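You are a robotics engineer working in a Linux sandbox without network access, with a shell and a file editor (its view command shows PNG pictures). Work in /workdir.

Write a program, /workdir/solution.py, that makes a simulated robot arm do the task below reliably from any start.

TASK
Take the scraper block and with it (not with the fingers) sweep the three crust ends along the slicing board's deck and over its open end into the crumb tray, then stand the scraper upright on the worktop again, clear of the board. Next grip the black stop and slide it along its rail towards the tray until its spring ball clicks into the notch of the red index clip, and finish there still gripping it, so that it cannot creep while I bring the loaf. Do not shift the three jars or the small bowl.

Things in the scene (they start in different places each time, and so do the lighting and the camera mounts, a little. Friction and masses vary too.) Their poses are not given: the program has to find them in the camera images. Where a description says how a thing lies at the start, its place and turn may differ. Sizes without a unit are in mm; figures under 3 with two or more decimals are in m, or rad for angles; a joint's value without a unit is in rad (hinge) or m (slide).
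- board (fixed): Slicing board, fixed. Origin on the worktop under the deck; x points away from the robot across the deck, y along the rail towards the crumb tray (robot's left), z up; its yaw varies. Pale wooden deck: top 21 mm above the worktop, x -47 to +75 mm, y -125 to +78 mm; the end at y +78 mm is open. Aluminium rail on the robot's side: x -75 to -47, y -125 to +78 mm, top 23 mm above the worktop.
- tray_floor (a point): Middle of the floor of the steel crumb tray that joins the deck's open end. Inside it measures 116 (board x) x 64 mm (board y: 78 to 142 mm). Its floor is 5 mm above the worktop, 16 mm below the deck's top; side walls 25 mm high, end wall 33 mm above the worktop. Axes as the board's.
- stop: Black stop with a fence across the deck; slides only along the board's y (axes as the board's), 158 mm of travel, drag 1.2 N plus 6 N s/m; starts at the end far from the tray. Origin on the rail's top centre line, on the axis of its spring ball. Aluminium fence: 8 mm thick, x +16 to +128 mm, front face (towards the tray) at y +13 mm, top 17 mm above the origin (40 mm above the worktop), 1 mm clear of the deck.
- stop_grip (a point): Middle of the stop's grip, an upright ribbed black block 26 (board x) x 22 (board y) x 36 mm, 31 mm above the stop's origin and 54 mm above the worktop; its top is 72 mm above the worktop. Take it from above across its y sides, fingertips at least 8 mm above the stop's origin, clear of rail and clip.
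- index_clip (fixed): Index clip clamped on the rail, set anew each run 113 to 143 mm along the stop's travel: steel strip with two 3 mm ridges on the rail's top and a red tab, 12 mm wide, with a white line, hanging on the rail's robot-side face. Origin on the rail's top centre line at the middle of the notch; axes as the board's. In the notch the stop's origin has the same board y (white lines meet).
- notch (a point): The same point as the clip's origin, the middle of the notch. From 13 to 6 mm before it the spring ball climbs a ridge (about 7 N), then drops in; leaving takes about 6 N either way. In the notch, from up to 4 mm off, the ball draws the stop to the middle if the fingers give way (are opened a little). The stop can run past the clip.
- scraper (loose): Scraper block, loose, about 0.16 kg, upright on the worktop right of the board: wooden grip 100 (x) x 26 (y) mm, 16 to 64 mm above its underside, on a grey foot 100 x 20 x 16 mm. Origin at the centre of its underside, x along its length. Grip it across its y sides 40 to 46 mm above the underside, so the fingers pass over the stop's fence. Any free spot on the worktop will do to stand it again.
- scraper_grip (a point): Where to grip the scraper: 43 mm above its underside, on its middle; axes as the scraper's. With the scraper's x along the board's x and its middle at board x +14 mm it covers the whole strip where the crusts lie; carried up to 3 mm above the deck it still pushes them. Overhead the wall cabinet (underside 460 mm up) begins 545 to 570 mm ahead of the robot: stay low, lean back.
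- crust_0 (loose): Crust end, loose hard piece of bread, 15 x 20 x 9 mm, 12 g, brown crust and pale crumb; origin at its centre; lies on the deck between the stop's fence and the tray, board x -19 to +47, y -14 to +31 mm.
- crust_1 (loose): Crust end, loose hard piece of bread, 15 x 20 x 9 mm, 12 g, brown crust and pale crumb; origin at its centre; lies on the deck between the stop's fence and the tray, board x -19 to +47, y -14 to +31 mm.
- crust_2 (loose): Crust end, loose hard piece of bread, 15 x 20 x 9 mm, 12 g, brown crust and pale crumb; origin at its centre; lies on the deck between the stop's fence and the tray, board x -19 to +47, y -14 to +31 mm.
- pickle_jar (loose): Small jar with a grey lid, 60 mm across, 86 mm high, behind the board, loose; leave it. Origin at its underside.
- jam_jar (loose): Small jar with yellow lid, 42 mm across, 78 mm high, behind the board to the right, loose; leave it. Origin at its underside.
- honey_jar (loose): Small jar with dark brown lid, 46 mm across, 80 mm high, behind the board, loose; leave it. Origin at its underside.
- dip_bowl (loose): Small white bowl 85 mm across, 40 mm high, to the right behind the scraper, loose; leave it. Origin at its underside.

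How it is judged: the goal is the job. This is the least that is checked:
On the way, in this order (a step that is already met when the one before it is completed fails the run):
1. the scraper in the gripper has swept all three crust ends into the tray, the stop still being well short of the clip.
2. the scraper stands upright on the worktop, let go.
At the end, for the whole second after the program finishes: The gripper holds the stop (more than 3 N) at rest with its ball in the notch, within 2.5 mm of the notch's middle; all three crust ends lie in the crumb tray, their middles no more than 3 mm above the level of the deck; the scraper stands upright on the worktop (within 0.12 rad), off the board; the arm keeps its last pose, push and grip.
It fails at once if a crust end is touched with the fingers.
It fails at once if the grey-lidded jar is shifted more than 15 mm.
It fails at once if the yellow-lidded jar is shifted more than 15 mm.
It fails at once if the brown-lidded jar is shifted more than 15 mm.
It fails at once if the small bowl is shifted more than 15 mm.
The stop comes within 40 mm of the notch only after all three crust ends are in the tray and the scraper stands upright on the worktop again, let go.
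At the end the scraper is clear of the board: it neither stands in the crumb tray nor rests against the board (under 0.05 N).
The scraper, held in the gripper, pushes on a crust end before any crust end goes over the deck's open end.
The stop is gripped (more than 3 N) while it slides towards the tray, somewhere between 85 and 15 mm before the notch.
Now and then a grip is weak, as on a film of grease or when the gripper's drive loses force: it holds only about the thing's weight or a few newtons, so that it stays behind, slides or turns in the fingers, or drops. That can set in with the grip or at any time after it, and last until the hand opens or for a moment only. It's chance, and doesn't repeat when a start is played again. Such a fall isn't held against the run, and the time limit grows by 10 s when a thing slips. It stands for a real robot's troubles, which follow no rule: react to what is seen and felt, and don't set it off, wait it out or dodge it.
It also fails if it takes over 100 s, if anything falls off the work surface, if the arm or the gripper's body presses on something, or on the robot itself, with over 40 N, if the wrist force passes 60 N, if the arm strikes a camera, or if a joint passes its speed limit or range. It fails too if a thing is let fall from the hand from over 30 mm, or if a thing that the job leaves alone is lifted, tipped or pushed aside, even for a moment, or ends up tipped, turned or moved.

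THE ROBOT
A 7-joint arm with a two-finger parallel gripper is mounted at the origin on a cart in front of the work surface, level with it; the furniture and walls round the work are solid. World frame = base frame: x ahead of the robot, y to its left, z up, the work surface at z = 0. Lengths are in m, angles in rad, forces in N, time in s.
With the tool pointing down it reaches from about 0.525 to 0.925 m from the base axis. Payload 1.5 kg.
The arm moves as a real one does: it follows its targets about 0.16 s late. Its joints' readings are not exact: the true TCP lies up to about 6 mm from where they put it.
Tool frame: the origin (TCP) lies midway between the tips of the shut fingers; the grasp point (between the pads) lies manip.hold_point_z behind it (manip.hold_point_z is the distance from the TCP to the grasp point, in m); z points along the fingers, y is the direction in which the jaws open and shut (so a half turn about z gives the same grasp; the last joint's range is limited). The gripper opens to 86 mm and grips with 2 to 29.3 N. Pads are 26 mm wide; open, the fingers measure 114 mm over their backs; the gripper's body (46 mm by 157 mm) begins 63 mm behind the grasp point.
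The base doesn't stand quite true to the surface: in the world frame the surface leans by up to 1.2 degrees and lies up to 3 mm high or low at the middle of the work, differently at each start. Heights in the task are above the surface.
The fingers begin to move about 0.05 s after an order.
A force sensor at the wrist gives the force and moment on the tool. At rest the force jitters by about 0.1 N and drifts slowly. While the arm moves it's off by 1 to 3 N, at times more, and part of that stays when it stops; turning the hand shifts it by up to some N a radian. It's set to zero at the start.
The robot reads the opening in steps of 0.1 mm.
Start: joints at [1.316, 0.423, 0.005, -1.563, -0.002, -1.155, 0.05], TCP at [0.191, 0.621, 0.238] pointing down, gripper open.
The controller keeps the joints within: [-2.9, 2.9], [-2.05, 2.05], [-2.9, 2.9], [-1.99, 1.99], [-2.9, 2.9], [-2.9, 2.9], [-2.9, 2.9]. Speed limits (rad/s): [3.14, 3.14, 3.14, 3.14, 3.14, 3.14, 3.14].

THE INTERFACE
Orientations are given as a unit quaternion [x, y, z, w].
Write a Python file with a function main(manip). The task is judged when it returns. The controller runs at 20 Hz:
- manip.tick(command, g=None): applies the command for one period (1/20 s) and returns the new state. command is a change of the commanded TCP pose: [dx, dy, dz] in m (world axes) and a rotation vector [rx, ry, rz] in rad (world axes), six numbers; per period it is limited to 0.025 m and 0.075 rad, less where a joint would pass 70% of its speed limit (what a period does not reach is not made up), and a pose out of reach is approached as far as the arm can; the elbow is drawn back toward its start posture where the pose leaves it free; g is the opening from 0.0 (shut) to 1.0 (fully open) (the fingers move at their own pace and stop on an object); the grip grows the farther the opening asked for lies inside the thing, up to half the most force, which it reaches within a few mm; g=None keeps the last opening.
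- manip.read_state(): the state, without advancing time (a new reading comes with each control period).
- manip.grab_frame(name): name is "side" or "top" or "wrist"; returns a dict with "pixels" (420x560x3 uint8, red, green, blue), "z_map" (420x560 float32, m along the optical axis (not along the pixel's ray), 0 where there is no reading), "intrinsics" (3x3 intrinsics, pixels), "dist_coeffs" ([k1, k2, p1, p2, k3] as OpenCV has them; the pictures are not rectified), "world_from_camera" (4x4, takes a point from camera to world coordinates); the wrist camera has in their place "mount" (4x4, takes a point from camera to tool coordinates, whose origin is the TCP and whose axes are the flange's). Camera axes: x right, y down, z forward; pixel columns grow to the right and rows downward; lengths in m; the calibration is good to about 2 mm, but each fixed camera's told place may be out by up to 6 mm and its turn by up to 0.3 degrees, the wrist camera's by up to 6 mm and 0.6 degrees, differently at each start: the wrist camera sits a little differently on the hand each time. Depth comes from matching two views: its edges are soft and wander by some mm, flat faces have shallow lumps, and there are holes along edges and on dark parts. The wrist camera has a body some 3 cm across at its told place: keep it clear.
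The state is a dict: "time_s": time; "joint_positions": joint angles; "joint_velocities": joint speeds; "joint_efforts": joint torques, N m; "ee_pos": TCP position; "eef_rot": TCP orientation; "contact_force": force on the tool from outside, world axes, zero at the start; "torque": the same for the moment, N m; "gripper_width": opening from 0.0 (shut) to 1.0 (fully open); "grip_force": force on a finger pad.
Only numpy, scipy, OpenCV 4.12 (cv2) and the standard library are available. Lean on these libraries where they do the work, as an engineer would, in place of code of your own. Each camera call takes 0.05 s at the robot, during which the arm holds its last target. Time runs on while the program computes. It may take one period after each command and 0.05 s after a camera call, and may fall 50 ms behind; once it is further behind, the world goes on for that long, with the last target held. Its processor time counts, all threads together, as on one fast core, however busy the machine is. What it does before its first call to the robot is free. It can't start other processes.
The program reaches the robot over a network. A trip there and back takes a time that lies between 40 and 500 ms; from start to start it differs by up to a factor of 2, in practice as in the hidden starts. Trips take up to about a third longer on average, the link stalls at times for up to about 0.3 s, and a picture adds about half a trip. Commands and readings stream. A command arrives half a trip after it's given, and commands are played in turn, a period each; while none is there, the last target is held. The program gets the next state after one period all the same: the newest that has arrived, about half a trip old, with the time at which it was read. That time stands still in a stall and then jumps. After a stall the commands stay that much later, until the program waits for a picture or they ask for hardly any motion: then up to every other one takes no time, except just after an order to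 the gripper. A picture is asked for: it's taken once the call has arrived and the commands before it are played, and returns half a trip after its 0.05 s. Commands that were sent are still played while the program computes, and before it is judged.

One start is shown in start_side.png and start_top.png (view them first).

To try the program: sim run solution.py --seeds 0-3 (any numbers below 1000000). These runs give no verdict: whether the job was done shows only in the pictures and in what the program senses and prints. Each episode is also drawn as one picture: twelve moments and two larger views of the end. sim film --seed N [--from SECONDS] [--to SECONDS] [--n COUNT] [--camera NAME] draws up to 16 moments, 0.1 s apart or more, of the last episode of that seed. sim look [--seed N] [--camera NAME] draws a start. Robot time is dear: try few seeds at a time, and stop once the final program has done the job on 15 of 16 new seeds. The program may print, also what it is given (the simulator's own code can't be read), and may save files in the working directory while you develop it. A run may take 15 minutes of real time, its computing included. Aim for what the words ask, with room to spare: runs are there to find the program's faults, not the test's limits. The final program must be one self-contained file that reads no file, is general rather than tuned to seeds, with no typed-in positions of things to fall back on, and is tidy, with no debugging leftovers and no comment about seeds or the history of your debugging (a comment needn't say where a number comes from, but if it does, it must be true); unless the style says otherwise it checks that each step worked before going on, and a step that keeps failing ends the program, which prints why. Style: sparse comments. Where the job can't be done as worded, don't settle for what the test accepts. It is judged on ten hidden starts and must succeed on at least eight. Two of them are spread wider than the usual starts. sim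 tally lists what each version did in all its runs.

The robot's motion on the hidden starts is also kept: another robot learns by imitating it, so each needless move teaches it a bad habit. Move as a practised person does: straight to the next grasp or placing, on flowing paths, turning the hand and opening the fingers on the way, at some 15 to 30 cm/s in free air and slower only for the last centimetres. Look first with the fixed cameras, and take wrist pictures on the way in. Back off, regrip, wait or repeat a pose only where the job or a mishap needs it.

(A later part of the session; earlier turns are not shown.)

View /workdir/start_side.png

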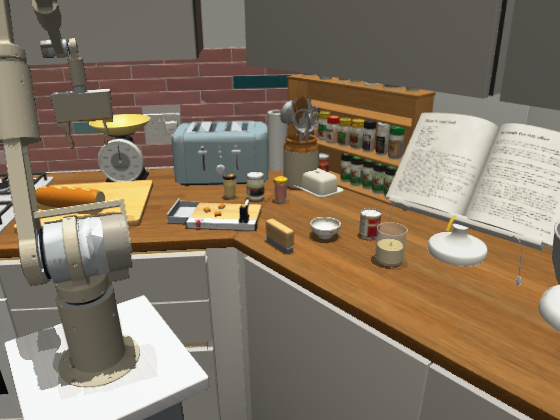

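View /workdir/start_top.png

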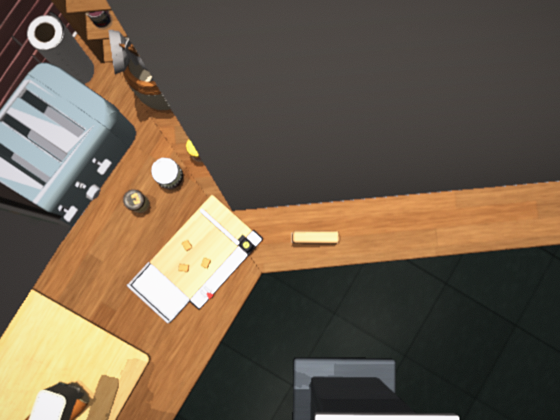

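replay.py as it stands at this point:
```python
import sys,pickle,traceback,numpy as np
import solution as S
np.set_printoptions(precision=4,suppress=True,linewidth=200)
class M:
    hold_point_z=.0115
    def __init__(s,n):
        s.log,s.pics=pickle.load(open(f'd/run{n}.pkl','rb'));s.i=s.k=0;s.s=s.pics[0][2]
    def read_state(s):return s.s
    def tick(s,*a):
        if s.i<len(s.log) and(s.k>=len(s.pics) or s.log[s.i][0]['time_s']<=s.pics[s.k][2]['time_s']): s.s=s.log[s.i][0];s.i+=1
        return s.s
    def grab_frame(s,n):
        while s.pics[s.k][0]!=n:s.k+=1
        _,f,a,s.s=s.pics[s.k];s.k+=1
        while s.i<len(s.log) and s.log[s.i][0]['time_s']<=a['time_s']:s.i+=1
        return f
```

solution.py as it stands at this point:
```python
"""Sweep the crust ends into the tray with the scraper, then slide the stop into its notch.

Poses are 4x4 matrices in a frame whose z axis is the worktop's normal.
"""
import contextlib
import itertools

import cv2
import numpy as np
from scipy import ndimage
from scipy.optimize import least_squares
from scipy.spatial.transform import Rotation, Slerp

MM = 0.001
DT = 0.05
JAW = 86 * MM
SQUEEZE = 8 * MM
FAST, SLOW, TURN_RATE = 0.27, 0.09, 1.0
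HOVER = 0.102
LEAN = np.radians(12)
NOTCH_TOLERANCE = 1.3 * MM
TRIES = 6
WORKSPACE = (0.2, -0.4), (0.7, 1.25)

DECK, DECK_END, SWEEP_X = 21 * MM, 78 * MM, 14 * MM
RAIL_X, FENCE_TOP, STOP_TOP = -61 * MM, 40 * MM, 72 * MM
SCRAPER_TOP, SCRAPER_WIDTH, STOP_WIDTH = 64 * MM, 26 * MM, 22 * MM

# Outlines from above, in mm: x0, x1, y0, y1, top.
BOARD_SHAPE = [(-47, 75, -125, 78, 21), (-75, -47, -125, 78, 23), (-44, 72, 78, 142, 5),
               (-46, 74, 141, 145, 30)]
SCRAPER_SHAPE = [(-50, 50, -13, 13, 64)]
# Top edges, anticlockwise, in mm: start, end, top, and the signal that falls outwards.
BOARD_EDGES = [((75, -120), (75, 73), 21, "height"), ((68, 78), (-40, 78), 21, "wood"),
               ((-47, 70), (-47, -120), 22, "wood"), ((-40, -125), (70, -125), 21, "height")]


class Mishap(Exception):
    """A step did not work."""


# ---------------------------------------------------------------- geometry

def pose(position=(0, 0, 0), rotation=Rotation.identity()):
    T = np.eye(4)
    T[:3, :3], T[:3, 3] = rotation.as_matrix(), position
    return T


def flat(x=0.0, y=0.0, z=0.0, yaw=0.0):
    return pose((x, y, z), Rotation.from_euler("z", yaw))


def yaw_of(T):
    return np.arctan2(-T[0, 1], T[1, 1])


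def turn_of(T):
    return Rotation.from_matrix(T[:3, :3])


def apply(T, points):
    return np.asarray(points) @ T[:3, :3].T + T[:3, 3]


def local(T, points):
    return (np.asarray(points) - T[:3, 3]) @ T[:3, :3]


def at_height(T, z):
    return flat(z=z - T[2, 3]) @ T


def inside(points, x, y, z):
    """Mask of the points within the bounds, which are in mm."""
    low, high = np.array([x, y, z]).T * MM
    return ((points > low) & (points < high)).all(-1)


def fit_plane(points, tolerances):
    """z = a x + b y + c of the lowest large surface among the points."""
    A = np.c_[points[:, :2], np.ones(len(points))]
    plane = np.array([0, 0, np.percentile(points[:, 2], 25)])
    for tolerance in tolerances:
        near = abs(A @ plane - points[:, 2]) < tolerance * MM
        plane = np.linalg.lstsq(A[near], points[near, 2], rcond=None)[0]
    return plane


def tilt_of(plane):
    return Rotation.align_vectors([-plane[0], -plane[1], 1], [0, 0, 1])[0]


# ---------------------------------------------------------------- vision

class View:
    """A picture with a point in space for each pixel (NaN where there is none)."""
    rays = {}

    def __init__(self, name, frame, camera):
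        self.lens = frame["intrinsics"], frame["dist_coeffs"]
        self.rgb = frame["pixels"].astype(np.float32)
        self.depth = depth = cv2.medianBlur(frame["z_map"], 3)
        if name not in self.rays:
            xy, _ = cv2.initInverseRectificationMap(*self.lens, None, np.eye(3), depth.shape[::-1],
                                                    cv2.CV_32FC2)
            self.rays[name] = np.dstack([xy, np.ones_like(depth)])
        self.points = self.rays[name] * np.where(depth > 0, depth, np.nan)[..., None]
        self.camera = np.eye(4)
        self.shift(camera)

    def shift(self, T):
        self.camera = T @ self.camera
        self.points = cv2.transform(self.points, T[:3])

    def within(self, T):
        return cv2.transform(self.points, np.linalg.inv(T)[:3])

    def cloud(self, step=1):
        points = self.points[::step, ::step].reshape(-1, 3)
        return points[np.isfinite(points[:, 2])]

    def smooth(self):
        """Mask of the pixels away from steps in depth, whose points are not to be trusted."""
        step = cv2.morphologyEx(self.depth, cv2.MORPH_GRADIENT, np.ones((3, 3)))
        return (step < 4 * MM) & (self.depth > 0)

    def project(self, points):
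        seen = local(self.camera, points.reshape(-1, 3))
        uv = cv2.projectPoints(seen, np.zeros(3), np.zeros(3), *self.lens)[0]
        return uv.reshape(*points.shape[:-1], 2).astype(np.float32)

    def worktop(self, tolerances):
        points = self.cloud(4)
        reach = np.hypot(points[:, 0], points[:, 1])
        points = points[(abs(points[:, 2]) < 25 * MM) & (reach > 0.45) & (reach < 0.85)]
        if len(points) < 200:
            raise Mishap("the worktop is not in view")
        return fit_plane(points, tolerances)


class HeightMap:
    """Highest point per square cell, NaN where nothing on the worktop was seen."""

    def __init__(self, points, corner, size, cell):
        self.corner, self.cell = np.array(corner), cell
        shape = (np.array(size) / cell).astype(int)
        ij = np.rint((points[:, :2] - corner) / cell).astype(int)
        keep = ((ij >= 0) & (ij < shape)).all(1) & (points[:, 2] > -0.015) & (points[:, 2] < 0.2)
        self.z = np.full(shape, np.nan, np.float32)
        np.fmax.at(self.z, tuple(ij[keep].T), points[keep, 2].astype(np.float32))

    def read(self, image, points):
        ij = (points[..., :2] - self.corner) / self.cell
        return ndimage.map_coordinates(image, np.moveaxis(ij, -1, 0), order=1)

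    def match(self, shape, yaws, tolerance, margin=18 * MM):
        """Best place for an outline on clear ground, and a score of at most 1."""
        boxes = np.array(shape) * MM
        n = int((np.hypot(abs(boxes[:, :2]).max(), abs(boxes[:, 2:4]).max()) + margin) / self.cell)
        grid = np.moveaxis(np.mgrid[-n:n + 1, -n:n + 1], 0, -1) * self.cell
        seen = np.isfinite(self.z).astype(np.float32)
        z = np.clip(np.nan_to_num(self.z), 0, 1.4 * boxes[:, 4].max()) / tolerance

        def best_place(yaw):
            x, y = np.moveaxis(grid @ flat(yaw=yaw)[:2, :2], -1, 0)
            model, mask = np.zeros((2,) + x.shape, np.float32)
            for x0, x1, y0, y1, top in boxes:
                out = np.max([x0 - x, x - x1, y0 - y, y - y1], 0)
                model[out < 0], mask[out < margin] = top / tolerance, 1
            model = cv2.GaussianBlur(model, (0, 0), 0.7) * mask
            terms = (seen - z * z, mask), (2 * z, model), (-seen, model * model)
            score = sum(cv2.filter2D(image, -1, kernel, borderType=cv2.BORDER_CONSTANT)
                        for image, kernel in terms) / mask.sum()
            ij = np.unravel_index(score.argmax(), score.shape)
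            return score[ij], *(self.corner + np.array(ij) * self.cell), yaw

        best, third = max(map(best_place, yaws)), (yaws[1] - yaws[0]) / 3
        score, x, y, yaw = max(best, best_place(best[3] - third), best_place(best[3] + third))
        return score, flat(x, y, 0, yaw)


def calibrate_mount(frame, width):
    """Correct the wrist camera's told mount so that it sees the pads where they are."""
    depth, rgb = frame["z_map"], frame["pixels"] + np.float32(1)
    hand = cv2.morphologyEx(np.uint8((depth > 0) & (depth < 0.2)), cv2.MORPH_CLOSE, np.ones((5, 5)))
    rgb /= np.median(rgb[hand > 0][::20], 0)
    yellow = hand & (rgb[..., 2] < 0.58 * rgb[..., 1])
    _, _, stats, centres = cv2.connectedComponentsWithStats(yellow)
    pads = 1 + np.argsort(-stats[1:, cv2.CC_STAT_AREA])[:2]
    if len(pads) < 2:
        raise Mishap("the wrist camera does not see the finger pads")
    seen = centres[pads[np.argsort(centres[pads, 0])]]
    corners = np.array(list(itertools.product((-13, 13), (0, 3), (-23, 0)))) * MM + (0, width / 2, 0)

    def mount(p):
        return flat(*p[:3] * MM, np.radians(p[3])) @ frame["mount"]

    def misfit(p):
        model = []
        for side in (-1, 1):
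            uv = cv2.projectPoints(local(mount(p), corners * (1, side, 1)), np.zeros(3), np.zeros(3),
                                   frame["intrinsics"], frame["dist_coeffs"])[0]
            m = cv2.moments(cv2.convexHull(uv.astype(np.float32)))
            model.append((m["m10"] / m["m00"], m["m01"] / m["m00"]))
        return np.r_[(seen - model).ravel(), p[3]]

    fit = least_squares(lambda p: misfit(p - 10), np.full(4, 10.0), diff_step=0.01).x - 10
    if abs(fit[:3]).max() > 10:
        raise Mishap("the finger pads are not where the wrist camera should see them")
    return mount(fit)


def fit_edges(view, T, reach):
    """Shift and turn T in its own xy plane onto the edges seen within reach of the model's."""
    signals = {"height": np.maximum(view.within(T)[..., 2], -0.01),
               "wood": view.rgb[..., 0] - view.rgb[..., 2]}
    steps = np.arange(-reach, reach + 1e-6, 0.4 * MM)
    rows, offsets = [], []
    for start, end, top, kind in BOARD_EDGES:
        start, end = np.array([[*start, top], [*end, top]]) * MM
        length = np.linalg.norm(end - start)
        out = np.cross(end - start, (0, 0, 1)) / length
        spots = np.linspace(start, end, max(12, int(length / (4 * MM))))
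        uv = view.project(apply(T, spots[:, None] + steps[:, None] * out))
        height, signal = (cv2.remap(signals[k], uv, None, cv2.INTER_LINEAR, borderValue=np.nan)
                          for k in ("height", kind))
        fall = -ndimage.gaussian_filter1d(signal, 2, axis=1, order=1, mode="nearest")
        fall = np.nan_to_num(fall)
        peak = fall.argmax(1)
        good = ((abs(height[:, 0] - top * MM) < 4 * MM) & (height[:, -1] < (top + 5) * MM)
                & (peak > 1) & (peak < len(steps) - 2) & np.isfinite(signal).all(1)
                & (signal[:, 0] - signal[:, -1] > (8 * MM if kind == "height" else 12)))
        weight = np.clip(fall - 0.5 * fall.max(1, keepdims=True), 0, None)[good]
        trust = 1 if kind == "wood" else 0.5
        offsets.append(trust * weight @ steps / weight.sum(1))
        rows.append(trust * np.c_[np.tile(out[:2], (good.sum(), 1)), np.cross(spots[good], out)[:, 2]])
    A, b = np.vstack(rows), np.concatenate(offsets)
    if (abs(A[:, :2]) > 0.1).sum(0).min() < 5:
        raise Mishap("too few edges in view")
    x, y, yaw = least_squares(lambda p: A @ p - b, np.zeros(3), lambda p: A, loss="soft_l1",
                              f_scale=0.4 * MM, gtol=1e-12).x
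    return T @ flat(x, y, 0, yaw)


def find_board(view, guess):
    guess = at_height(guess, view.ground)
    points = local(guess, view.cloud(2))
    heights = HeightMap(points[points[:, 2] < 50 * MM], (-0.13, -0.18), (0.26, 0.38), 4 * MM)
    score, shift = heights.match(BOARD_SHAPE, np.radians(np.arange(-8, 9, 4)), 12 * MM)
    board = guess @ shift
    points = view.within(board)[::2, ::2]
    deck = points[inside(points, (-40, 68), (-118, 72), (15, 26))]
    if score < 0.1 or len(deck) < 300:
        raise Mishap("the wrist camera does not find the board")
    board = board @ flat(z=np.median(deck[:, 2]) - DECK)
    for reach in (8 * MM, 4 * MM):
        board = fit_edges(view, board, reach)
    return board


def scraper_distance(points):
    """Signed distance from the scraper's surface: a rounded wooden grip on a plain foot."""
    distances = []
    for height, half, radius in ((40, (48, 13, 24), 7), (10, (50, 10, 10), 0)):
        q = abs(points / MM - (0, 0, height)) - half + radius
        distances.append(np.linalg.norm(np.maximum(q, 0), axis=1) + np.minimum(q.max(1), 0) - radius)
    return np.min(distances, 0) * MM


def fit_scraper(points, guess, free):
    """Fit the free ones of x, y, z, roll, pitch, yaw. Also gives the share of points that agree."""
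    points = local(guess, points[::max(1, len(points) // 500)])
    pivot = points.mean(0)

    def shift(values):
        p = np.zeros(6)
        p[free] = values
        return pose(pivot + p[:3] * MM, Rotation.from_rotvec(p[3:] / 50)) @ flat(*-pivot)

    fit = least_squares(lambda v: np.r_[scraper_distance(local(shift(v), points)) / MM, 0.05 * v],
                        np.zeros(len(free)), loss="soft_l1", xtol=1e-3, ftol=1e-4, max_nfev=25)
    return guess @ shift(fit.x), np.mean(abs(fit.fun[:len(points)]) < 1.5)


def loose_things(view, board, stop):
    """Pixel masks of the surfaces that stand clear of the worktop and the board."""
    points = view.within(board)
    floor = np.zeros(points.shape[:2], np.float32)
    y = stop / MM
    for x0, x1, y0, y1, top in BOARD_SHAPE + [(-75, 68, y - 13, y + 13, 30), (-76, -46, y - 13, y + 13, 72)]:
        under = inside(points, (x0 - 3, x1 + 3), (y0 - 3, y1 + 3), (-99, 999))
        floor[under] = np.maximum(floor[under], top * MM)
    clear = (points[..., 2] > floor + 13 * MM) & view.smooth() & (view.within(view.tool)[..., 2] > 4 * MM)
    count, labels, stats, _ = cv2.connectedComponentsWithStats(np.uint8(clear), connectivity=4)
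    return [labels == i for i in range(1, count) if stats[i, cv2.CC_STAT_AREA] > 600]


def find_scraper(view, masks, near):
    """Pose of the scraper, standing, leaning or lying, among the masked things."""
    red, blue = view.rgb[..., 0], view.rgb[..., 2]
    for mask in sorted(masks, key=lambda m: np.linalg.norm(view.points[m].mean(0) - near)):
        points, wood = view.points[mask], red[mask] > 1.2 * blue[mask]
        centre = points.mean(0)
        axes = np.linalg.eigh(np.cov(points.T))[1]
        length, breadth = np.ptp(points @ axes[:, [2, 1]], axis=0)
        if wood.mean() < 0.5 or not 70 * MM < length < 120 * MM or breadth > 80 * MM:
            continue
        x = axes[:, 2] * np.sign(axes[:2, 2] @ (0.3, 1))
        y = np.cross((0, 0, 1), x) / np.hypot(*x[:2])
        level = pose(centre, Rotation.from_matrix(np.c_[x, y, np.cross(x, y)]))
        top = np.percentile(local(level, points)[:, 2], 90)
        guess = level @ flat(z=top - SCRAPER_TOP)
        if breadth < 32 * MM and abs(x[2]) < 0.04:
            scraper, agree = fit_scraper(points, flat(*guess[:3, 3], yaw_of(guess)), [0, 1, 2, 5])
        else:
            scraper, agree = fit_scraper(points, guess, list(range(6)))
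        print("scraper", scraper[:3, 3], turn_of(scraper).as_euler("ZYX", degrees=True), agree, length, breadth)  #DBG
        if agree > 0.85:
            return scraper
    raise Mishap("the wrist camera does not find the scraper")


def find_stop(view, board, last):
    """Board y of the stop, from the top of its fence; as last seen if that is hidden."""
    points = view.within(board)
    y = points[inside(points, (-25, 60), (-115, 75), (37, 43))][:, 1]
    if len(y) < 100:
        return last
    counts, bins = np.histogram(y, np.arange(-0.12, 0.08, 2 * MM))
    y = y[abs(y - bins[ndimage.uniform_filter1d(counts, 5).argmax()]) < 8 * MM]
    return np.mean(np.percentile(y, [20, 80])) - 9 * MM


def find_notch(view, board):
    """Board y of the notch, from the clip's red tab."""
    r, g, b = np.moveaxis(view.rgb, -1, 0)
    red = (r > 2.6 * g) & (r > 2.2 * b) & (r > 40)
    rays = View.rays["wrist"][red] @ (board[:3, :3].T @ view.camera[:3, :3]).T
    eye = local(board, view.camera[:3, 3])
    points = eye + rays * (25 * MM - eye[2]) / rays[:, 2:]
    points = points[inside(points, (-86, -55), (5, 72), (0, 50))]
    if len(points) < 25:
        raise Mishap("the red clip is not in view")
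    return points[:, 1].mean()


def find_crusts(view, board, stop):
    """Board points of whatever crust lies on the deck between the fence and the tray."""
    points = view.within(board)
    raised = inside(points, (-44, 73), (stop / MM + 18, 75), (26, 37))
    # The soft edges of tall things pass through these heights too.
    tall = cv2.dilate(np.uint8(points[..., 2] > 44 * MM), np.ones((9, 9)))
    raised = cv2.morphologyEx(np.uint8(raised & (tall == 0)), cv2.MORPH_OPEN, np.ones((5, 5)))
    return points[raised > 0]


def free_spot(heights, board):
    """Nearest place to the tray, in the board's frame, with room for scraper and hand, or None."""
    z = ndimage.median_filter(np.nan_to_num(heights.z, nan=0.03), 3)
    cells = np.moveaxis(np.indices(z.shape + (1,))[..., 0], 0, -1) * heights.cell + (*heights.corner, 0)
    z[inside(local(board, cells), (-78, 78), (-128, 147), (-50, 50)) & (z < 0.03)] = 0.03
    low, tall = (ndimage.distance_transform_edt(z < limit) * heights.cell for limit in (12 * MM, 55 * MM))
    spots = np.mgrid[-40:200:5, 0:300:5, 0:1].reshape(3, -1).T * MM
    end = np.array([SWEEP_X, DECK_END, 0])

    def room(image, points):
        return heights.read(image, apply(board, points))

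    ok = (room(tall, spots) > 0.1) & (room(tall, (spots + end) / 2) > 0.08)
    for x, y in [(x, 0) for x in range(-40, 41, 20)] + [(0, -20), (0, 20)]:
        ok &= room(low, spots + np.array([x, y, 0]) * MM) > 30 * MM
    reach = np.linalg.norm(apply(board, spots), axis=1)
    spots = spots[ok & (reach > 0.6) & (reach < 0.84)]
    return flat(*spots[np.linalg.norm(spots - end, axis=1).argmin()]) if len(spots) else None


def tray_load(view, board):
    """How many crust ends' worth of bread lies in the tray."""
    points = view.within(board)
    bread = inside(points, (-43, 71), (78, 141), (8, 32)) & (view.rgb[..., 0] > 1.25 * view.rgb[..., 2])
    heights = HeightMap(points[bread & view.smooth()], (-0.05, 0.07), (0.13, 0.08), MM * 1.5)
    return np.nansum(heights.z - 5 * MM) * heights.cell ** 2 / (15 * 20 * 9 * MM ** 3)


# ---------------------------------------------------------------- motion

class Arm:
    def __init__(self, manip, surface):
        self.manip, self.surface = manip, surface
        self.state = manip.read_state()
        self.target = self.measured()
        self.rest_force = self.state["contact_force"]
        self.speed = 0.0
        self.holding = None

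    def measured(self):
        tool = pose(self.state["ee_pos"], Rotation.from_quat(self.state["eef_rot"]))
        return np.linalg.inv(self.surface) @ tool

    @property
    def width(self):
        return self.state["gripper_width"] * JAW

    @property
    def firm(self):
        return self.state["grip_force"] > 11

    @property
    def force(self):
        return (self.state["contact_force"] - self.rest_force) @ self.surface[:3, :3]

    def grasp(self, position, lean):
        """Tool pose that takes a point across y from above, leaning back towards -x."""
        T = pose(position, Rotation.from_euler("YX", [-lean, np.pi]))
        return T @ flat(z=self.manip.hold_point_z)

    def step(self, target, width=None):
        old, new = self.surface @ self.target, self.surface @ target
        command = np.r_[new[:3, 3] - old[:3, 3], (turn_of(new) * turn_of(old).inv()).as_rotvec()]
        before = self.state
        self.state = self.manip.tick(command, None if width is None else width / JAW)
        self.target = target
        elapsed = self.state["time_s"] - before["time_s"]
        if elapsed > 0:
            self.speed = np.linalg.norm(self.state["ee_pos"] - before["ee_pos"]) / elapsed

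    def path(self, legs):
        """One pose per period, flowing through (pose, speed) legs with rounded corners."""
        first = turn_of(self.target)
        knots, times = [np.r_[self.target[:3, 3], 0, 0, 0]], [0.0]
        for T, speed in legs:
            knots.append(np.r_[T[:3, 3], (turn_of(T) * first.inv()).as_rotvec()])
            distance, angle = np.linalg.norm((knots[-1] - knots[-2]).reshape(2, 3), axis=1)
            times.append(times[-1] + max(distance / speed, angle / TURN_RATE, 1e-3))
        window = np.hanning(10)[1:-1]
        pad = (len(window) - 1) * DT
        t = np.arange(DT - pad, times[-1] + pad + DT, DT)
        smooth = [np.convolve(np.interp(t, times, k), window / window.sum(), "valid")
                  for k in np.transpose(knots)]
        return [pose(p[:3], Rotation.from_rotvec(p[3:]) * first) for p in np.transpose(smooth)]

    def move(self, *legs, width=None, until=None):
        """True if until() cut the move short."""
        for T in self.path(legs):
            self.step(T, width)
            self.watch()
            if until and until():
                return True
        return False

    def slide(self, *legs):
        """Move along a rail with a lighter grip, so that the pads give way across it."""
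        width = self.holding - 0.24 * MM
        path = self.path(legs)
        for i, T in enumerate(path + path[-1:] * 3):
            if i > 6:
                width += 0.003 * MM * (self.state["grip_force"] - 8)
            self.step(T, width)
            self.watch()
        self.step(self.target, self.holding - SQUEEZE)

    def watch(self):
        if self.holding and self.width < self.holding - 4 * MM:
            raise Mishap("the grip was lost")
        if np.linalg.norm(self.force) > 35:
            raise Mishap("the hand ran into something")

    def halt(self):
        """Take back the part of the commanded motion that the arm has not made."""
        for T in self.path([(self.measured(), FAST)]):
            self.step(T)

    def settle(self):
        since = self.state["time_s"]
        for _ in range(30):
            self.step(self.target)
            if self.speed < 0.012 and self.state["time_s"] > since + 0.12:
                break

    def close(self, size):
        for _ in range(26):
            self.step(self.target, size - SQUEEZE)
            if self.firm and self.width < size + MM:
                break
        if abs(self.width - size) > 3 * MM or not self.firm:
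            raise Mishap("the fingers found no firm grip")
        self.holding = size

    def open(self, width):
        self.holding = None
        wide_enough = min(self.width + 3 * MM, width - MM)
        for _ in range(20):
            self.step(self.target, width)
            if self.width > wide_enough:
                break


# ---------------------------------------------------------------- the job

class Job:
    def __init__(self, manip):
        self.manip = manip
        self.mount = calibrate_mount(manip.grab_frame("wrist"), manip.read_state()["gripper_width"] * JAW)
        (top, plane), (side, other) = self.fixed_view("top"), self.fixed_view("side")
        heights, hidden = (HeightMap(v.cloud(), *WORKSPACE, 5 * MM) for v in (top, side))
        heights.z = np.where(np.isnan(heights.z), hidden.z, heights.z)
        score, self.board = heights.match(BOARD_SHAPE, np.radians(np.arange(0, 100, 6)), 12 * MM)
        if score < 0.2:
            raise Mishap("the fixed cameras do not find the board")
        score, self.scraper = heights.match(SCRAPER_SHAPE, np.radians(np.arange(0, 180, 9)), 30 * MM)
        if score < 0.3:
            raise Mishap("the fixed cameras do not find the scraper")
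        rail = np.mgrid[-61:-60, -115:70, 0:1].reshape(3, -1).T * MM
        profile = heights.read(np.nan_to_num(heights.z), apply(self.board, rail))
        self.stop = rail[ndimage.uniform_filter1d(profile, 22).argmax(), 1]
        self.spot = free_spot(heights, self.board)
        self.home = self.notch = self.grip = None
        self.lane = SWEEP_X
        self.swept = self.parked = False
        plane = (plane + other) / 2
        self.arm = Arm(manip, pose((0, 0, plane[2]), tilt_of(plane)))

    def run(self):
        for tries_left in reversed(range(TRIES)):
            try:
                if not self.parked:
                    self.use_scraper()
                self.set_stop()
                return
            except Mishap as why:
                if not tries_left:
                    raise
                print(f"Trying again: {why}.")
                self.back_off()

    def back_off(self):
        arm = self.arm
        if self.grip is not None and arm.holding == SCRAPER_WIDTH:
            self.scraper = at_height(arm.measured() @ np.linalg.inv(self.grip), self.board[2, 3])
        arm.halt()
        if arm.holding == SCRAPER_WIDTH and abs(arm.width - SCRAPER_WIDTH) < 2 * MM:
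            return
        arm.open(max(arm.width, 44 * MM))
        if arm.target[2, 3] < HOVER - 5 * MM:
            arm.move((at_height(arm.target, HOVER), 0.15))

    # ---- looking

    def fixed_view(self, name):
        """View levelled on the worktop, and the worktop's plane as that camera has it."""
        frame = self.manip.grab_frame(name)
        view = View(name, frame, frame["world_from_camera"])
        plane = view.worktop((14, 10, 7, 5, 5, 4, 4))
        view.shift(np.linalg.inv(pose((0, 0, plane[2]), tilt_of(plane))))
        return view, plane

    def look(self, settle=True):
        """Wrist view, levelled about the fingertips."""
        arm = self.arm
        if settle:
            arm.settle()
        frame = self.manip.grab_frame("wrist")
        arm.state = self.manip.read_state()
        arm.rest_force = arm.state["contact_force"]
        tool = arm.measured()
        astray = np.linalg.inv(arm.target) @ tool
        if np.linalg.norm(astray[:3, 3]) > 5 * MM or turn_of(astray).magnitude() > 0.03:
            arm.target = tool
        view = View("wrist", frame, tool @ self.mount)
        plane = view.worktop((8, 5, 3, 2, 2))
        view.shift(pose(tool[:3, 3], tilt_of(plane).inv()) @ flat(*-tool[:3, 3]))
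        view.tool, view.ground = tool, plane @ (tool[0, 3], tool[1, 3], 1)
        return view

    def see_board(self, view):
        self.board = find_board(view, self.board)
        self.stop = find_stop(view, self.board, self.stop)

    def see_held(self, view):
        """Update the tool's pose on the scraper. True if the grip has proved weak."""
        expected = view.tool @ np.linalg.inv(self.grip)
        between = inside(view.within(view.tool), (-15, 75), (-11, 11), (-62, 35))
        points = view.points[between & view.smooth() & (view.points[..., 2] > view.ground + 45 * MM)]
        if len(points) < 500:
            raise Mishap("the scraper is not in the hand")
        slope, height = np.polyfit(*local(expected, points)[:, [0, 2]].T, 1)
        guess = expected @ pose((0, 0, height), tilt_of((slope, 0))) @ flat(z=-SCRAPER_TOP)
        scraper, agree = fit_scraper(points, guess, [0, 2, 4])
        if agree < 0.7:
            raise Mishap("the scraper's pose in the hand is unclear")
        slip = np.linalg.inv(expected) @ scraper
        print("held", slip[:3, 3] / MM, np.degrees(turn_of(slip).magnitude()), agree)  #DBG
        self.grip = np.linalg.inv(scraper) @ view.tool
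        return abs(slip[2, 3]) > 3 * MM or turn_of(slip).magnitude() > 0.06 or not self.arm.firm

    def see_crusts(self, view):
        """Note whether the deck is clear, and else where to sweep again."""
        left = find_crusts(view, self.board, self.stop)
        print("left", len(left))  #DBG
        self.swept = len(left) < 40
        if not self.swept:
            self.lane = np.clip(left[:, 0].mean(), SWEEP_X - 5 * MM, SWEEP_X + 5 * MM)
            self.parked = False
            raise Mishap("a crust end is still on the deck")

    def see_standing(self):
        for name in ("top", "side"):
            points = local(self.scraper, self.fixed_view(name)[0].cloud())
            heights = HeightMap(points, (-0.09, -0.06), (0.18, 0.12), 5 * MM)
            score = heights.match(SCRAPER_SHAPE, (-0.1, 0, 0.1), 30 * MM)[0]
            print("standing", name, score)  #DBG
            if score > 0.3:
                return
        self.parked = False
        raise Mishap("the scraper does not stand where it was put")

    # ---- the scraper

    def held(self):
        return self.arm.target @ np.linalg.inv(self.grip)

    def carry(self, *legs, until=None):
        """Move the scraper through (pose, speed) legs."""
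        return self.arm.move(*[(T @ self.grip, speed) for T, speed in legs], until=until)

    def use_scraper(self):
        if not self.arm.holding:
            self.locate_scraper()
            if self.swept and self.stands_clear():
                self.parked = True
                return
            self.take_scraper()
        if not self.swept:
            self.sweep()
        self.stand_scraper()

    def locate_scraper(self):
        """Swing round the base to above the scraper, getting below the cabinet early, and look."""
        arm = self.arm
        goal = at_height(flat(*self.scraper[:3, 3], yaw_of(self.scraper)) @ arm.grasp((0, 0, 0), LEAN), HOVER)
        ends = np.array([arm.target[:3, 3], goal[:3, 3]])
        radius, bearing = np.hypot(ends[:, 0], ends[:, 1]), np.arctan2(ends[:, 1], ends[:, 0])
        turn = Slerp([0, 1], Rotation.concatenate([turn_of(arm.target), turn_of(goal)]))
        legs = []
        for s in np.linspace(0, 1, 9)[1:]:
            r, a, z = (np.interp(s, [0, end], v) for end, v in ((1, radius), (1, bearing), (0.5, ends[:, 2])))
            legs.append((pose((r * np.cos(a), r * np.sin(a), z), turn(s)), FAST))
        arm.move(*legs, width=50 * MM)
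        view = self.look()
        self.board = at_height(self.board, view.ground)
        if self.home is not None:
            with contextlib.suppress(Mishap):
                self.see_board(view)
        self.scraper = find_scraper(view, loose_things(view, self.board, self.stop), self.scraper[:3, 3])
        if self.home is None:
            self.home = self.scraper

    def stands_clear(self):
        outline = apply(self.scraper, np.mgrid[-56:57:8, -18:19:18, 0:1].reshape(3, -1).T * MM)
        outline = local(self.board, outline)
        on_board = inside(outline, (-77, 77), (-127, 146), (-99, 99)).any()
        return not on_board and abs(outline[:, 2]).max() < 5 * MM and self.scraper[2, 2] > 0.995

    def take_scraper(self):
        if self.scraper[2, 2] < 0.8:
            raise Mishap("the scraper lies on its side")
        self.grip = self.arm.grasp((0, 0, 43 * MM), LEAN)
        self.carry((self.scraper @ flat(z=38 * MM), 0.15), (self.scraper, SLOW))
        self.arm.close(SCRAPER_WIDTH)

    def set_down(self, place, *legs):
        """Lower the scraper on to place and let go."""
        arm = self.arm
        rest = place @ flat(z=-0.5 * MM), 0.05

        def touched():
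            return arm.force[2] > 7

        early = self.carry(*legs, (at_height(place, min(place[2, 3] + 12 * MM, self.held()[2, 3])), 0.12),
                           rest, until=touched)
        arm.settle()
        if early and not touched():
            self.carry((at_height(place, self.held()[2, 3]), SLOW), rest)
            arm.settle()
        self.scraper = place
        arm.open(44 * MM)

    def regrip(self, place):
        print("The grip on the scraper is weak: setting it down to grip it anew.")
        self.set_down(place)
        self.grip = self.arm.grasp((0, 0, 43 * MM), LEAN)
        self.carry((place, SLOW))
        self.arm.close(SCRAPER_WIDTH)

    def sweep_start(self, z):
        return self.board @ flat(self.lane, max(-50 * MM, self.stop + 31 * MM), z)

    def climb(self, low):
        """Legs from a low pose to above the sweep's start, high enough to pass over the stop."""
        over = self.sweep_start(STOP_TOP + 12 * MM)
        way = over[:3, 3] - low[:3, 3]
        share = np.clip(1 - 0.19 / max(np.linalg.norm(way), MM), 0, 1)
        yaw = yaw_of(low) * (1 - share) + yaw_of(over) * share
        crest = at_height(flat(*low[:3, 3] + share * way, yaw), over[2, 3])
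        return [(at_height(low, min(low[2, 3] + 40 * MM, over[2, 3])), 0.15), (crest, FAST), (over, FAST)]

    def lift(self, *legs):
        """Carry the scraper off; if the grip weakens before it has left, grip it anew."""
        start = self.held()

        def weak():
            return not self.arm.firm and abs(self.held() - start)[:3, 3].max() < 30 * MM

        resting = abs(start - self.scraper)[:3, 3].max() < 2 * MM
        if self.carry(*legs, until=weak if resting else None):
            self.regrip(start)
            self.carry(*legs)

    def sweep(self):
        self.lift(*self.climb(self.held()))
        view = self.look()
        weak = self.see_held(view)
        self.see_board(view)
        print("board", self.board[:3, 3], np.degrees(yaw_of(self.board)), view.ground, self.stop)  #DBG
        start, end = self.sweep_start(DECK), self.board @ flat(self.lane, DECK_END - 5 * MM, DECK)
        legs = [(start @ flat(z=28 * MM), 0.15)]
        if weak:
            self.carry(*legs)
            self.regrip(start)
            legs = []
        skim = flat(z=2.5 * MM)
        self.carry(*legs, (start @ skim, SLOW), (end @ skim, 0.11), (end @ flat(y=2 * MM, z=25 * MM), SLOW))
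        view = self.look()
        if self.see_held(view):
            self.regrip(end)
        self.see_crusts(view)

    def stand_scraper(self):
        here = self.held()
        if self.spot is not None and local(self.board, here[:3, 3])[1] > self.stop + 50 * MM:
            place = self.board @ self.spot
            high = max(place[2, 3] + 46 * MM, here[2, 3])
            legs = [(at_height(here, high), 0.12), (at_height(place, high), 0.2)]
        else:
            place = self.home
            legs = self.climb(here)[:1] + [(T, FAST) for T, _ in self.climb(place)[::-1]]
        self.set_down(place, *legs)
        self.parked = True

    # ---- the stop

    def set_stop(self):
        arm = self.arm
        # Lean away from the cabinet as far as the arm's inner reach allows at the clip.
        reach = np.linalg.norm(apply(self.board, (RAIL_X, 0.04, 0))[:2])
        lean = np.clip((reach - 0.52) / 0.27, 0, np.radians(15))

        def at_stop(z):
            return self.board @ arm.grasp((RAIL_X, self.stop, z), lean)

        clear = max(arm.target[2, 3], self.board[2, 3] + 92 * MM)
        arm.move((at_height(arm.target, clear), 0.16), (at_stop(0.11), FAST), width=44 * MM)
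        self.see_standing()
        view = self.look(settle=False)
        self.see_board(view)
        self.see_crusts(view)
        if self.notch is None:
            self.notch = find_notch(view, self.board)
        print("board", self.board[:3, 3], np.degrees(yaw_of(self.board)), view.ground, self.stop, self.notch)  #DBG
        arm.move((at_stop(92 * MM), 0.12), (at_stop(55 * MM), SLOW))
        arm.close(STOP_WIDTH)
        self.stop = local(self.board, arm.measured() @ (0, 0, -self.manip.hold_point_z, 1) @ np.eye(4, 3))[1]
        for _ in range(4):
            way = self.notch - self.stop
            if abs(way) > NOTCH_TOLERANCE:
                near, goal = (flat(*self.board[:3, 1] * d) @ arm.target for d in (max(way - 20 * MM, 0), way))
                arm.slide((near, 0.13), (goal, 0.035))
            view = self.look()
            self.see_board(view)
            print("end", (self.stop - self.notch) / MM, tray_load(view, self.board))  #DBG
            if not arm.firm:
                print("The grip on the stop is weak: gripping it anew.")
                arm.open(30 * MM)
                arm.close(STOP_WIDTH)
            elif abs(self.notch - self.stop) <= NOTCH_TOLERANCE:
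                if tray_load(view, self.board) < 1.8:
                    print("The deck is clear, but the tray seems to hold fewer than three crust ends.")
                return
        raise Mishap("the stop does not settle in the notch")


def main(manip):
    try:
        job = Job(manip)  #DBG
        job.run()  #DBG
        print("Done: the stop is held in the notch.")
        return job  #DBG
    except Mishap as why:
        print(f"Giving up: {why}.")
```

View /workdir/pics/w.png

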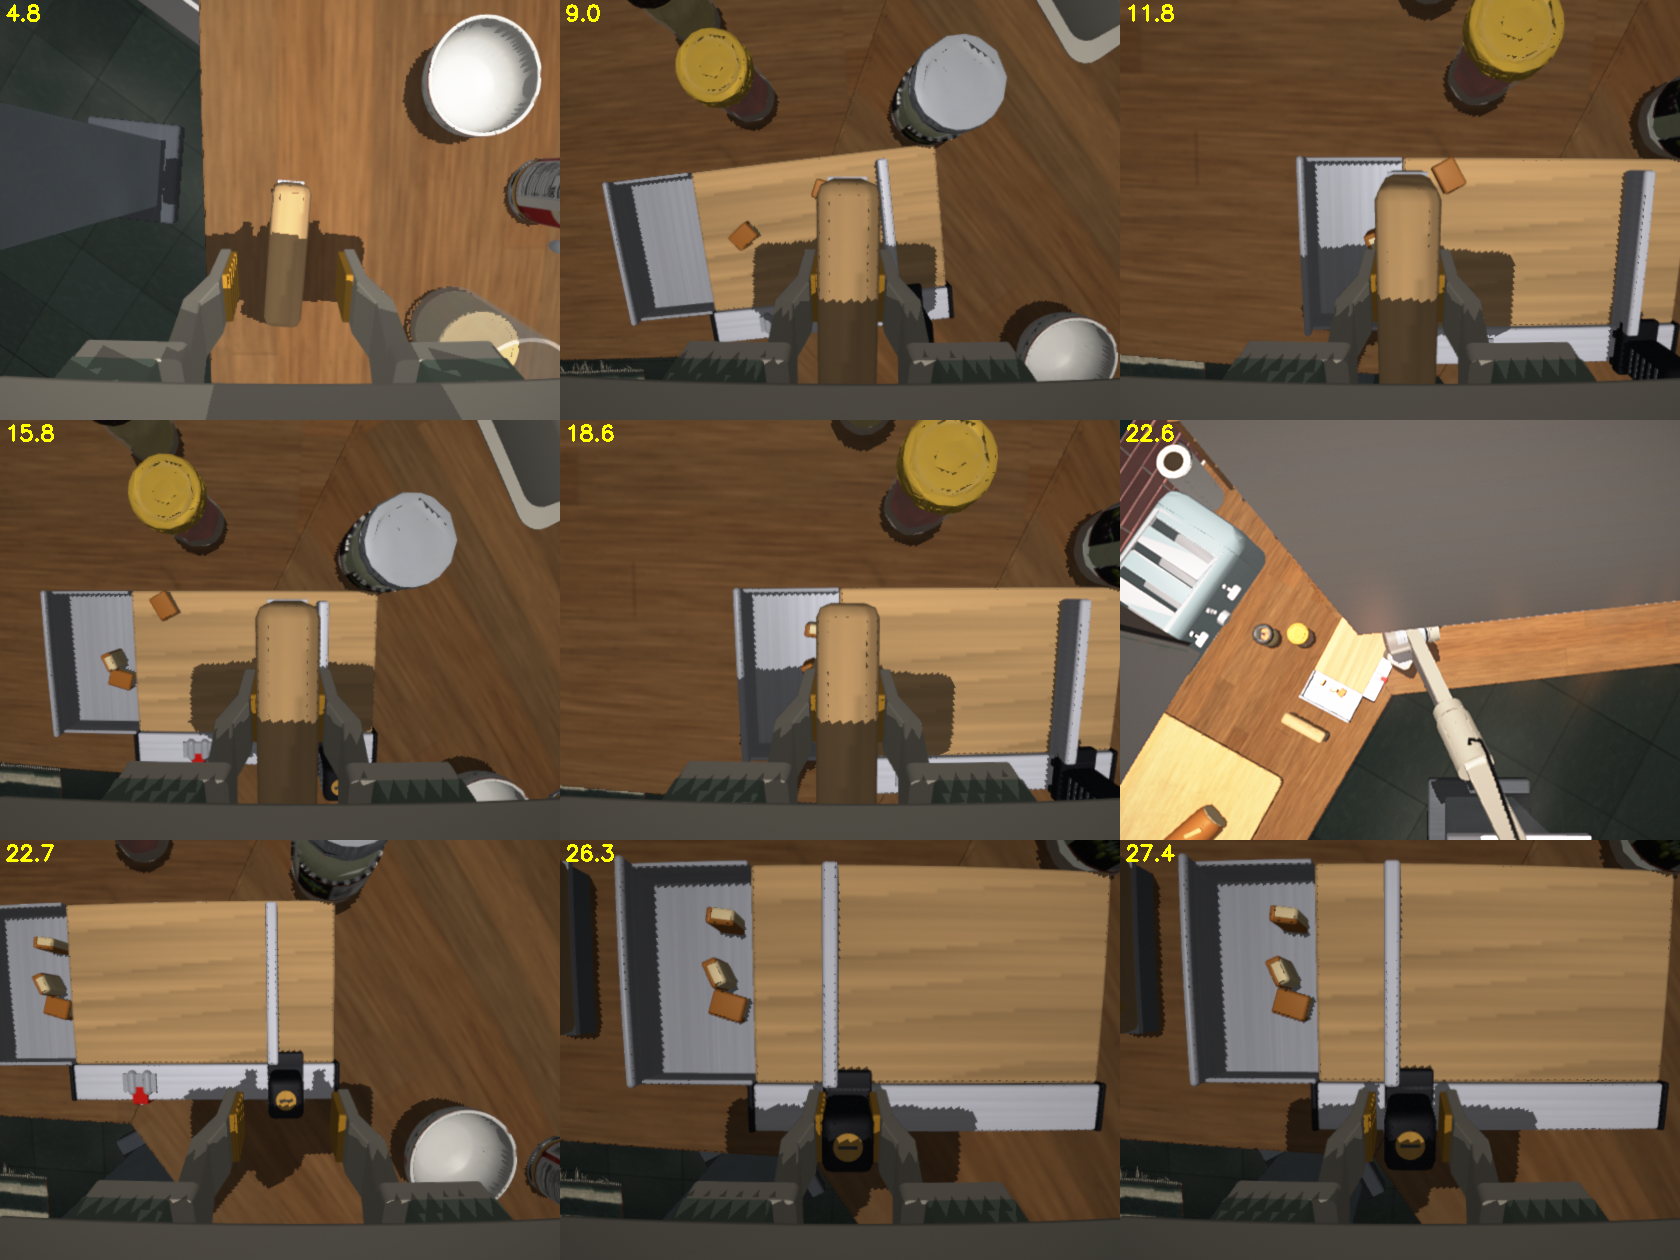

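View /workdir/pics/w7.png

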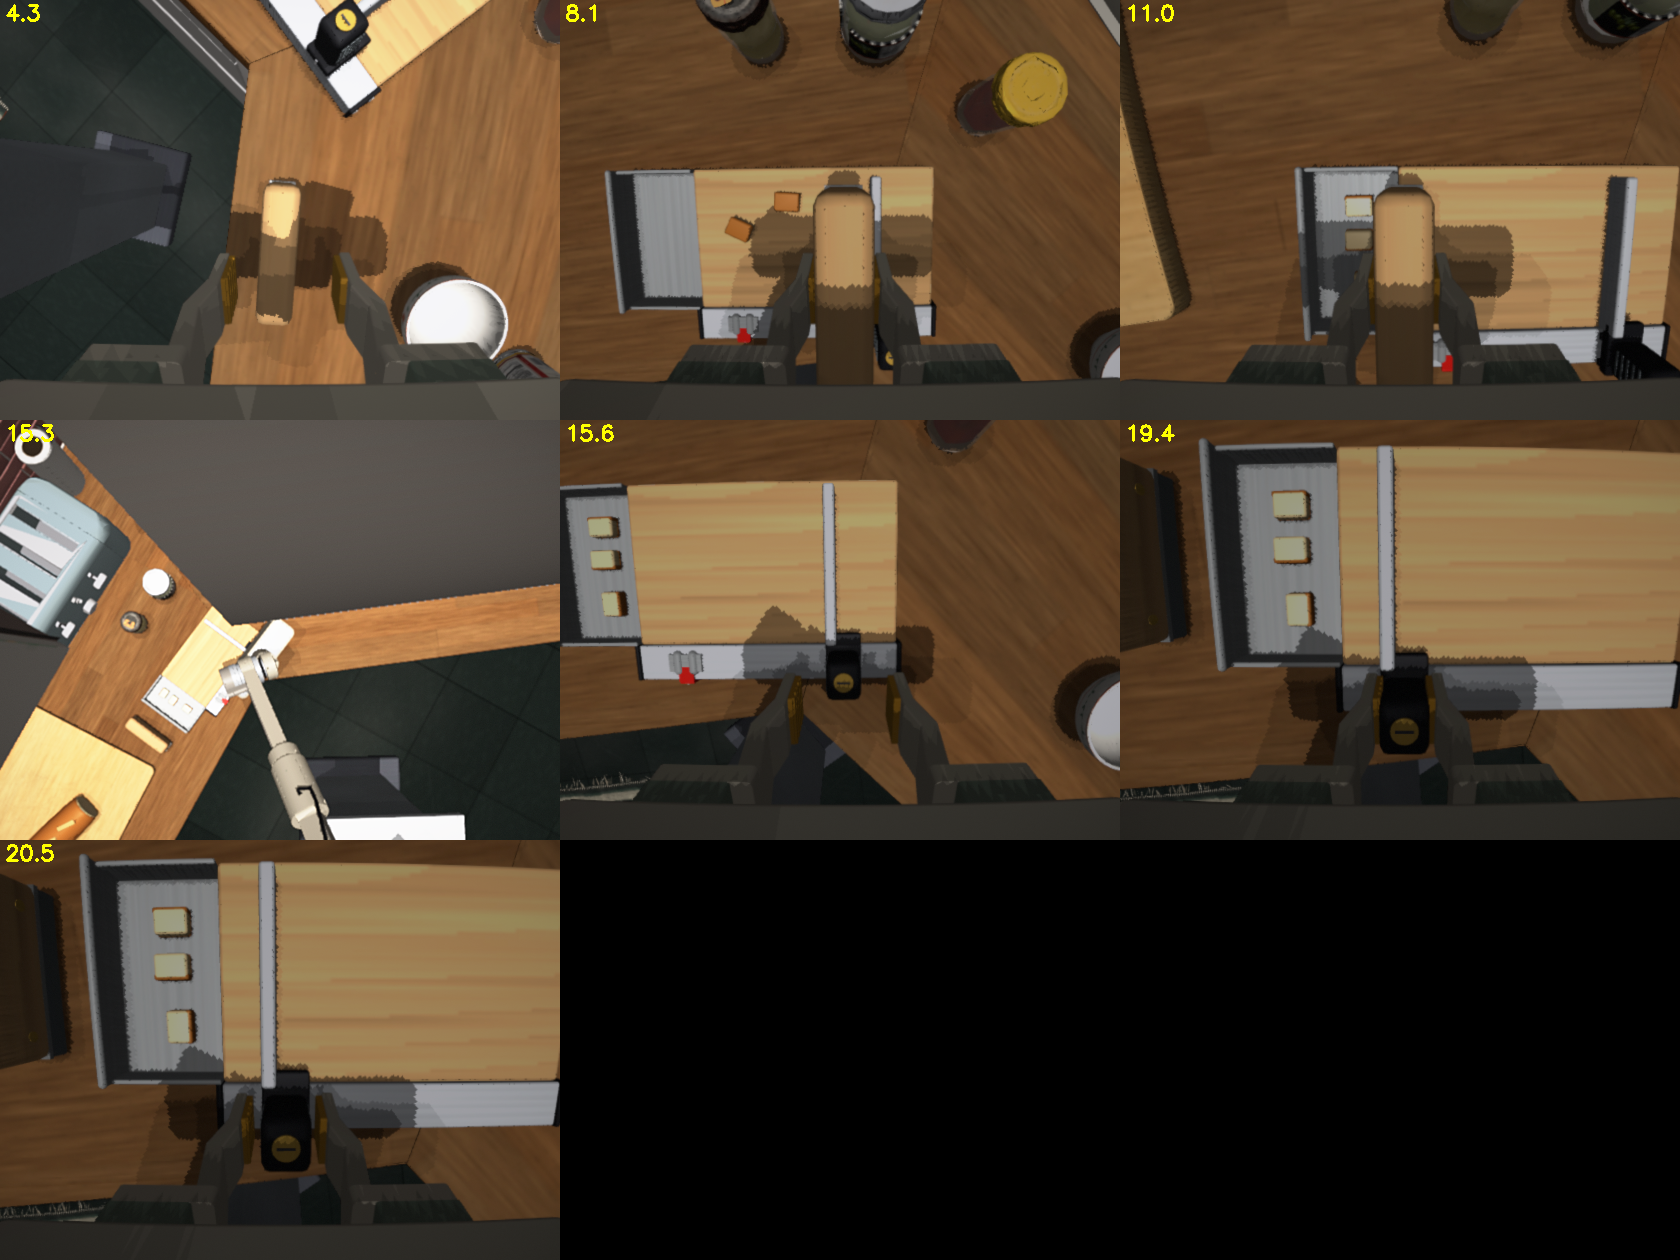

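```bash
cd /workdir; python3 - <<'E'
s=open('solution.py').read()
def rep(a,b):
    global s
    assert a in s,a
    s=s.replace(a,b)
def between(a,b,new):
    global s
    i=s.index(a);j=s.index(b,i);s=s[:i]+new+s[j:]
between("    def slide(self","    def watch(",'''    def slide(self, axis, distance):
        """Slide what is held along a rail, slowly at the end.

        The grip is eased meanwhile, so that the pads give way across the rail. Under load the arm
        falls short of its target, so the last millimetres go by its readings.
        """
        goal = self.measured()[:3, 3] @ axis + distance
        near, end = (flat(*axis * d) @ self.target for d in (max(distance - 20 * MM, 0), distance))
        path = self.path([(near, 0.13), (end, 0.035)])
        width = self.holding - 0.24 * MM
        for i in range(len(path) + 25):
            if i > 6:
                width += 0.003 * MM * (self.state["grip_force"] - 8)
            if i < len(path):
                target = path[i]
            else:
                short = goal - (self.measured()[:3, 3] + 0.2 * self.velocity) @ axis
                if abs(short) < 0.7 * MM and self.speed < 0.012:
                    break
                target = flat(*axis * 0.15 * np.clip(short, 0, 5 * MM)) @ self.target
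                if short < 0 and self.speed < 0.012:
                    break
            self.step(target, width)
            self.watch()
        self.step(self.target, self.holding - SQUEEZE)

''')
rep('''                if abs(short) < 0.7 * MM and self.speed < 0.012:
                    break
                target = flat(*axis * 0.15 * np.clip(short, 0, 5 * MM)) @ self.target
                if short < 0 and self.speed < 0.012:
                    break
''','''                if short < 0.7 * MM and self.speed < 0.012:
                    break
                target = flat(*axis * 0.15 * np.clip(short, 0, 5 * MM)) @ self.target
''')
rep("        self.speed = 0.0\n","        self.velocity = np.zeros(3)\n")
rep('''self.speed = np.linalg.norm(self.state["ee_pos"] - before["ee_pos"]) / elapsed''','''self.velocity = (self.state["ee_pos"] - before["ee_pos"]) / elapsed''')
rep('''    @property
    def firm''','''    @property
    def speed(self):
        return np.linalg.norm(self.velocity)

    @property
    def firm''')
between("            way = self.notch - self.stop","            view = self.look()",'''            if abs(self.notch - self.stop) > NOTCH_TOLERANCE:
                arm.slide(self.board[:3, 1], self.notch - self.stop)
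''')
between("    def see_crusts(","    def see_standing",'''    def check_deck(self, view):
        self.stop = find_stop(view, self.board, self.stop)
        self.swept = not len(find_crusts(view, self.board, self.stop))
        if not self.swept:
            self.parked = False
            raise Mishap("a crust end is still on the deck")

''')
s=s.replace("self.see_crusts(","self.check_deck(").replace("        self.lane = SWEEP_X\n","")
rep("    return points[raised > 0]\n",'''    _, labels, stats, _ = cv2.connectedComponentsWithStats(raised)
    return points[(raised > 0) & (stats[labels, cv2.CC_STAT_AREA] > 60)]
''')
between("    def sweep_start(","    def lift(",'''    def over_deck(self, back=0.0):
        """Scraper pose high enough to pass over the stop, back from the fence towards its home."""
        over = self.board @ flat(SWEEP_X, self.stop + 35 * MM, STOP_TOP + 12 * MM)
        way = self.home[:2, 3] - over[:2, 3]
        return flat(*way * min(back / np.linalg.norm(way), 1)) @ over

    def climb(self, low, over):
        """Legs straight up from a low pose, and on to over, at its height well before the stop."""
        way = over[:3, 3] - low[:3, 3]
        distance = max(np.linalg.norm(way[:2]), MM)
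        level = 0.08 if local(self.board, low[:3, 3])[1] < self.stop else 0.2
        share = np.clip(1 - level / distance, 0, 1)
        yaw = yaw_of(low) * (1 - share) + yaw_of(over) * share
        crest = at_height(flat(*low[:3, 3] + share * way, yaw), over[2, 3])
        return [(at_height(low, min(low[2, 3] + 40 * MM, over[2, 3])), 0.15), (crest, FAST), (over, FAST)]

''')
between("    def sweep(self)","    def stand_scraper",'''    def sweep(self):
        self.lift(*self.climb(self.held(), self.over_deck(back=0.11)))
        view = self.look()
        weak = self.see_held(view)
        self.see_board(view)
        crusts = find_crusts(view, self.board, self.stop)
        if not len(crusts):
            raise Mishap("no crust end is in view on the deck")
        (near, rear), far = crusts[:, :2].min(0), crusts[:, 0].max()
        print("board", self.board[:3, 3], np.degrees(yaw_of(self.board)), view.ground, self.stop, "crusts", near, far, rear, len(crusts))  #DBG
        x = np.clip((near + far) / 2, SWEEP_X - 4 * MM, SWEEP_X + 4 * MM)
        fence = self.stop + 13 * MM
        y = max(rear - 32 * MM, min(fence + 17 * MM, (fence + rear) / 2))
        start, end = self.board @ flat(x, y, DECK), self.board @ flat(x, DECK_END - 5 * MM, DECK)
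        skim = flat(z=2.5 * MM)
        legs = [(at_height(start, self.over_deck()[2, 3]), 0.22), (start @ flat(z=28 * MM), 0.15)]
        if weak:
            self.carry(*legs)
            self.regrip(start)
            legs = []
        # With little room behind the crusts, get right down before gathering speed.
        ease = start @ flat(y=3 * MM) @ skim, np.interp(rear - y, [14 * MM, 26 * MM], [0.012, SLOW])
        self.carry(*legs, (start @ skim, SLOW), ease, (end @ skim, 0.11), (end @ flat(z=25 * MM), SLOW))
        view = self.look()
        if self.see_held(view):
            self.regrip(end)
        self.check_deck(view)

''')
rep("legs = self.climb(here)[:1] + [(T, FAST) for T, _ in self.climb(place)[::-1]]",'''over = self.over_deck()
            way_out = self.climb(place, self.over_deck(back=0.11))
            legs = self.climb(here, over) + [(T, FAST) for T, _ in way_out[::-1]]''')
rep("(end @ skim, 0.11), (end @ flat(z=25 * MM), SLOW)","(end @ flat(y=2 * MM) @ skim, 0.11),\n                   (end @ flat(y=2 * MM, z=25 * MM), SLOW)")
open('solution.py','w').write(s)
E
python3 - <<'E'
from replay import *
for n in (2,7,8,9,41):
    m=M(n);j=S.Job(m);B=j.board
    W=[p for p in m.pics[3:] if p[0]=='wrist'];out=[]
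    for p in W[-3:]:
        m.pics=[p];m.k=0;m.s=p[3];m.i=10**6
        v=j.look(False);j.see_board(v)
        P=v.within(j.board);ok=S.inside(P,(-41,69),(79,138),(8,32))
        r=[]
        for k in(ok&v.smooth(),ok&(v.rgb[...,0]>1.12*np.median((v.rgb[...,0]/(v.rgb[...,2]+1))[S.inside(P,(-41,69),(79,138),(0,8))])*v.rgb[...,2])):
            h=S.HeightMap(P[k],(-.05,.07),(.13,.08),.0015);r.append(np.nansum(h.z-.005)*h.cell**2/2.7e-6)
        out.append(np.round(r,2))
    print(n,out)
E
```

```text
2 [array([2.8 , 4.84], dtype=float32), array([2.95, 4.14], dtype=float32), array([3.04, 4.12], dtype=float32)]
7 [array([2.79, 4.46], dtype=float32), array([2.96, 3.76], dtype=float32), array([3.03, 3.96], dtype=float32)]
8 [array([3.14, 4.44], dtype=float32), array([3.01, 4.1 ], dtype=float32), array([3.07, 4.3 ], dtype=float32)]
9 [array([2.92, 4.21], dtype=float32), array([2.97, 4.29], dtype=float32), array([3.01, 4.26], dtype=float32)]
41 [array([2.78, 5.44], dtype=float32), array([3.04, 4.9 ], dtype=float32), array([3.02, 5.01], dtype=float32)]
```

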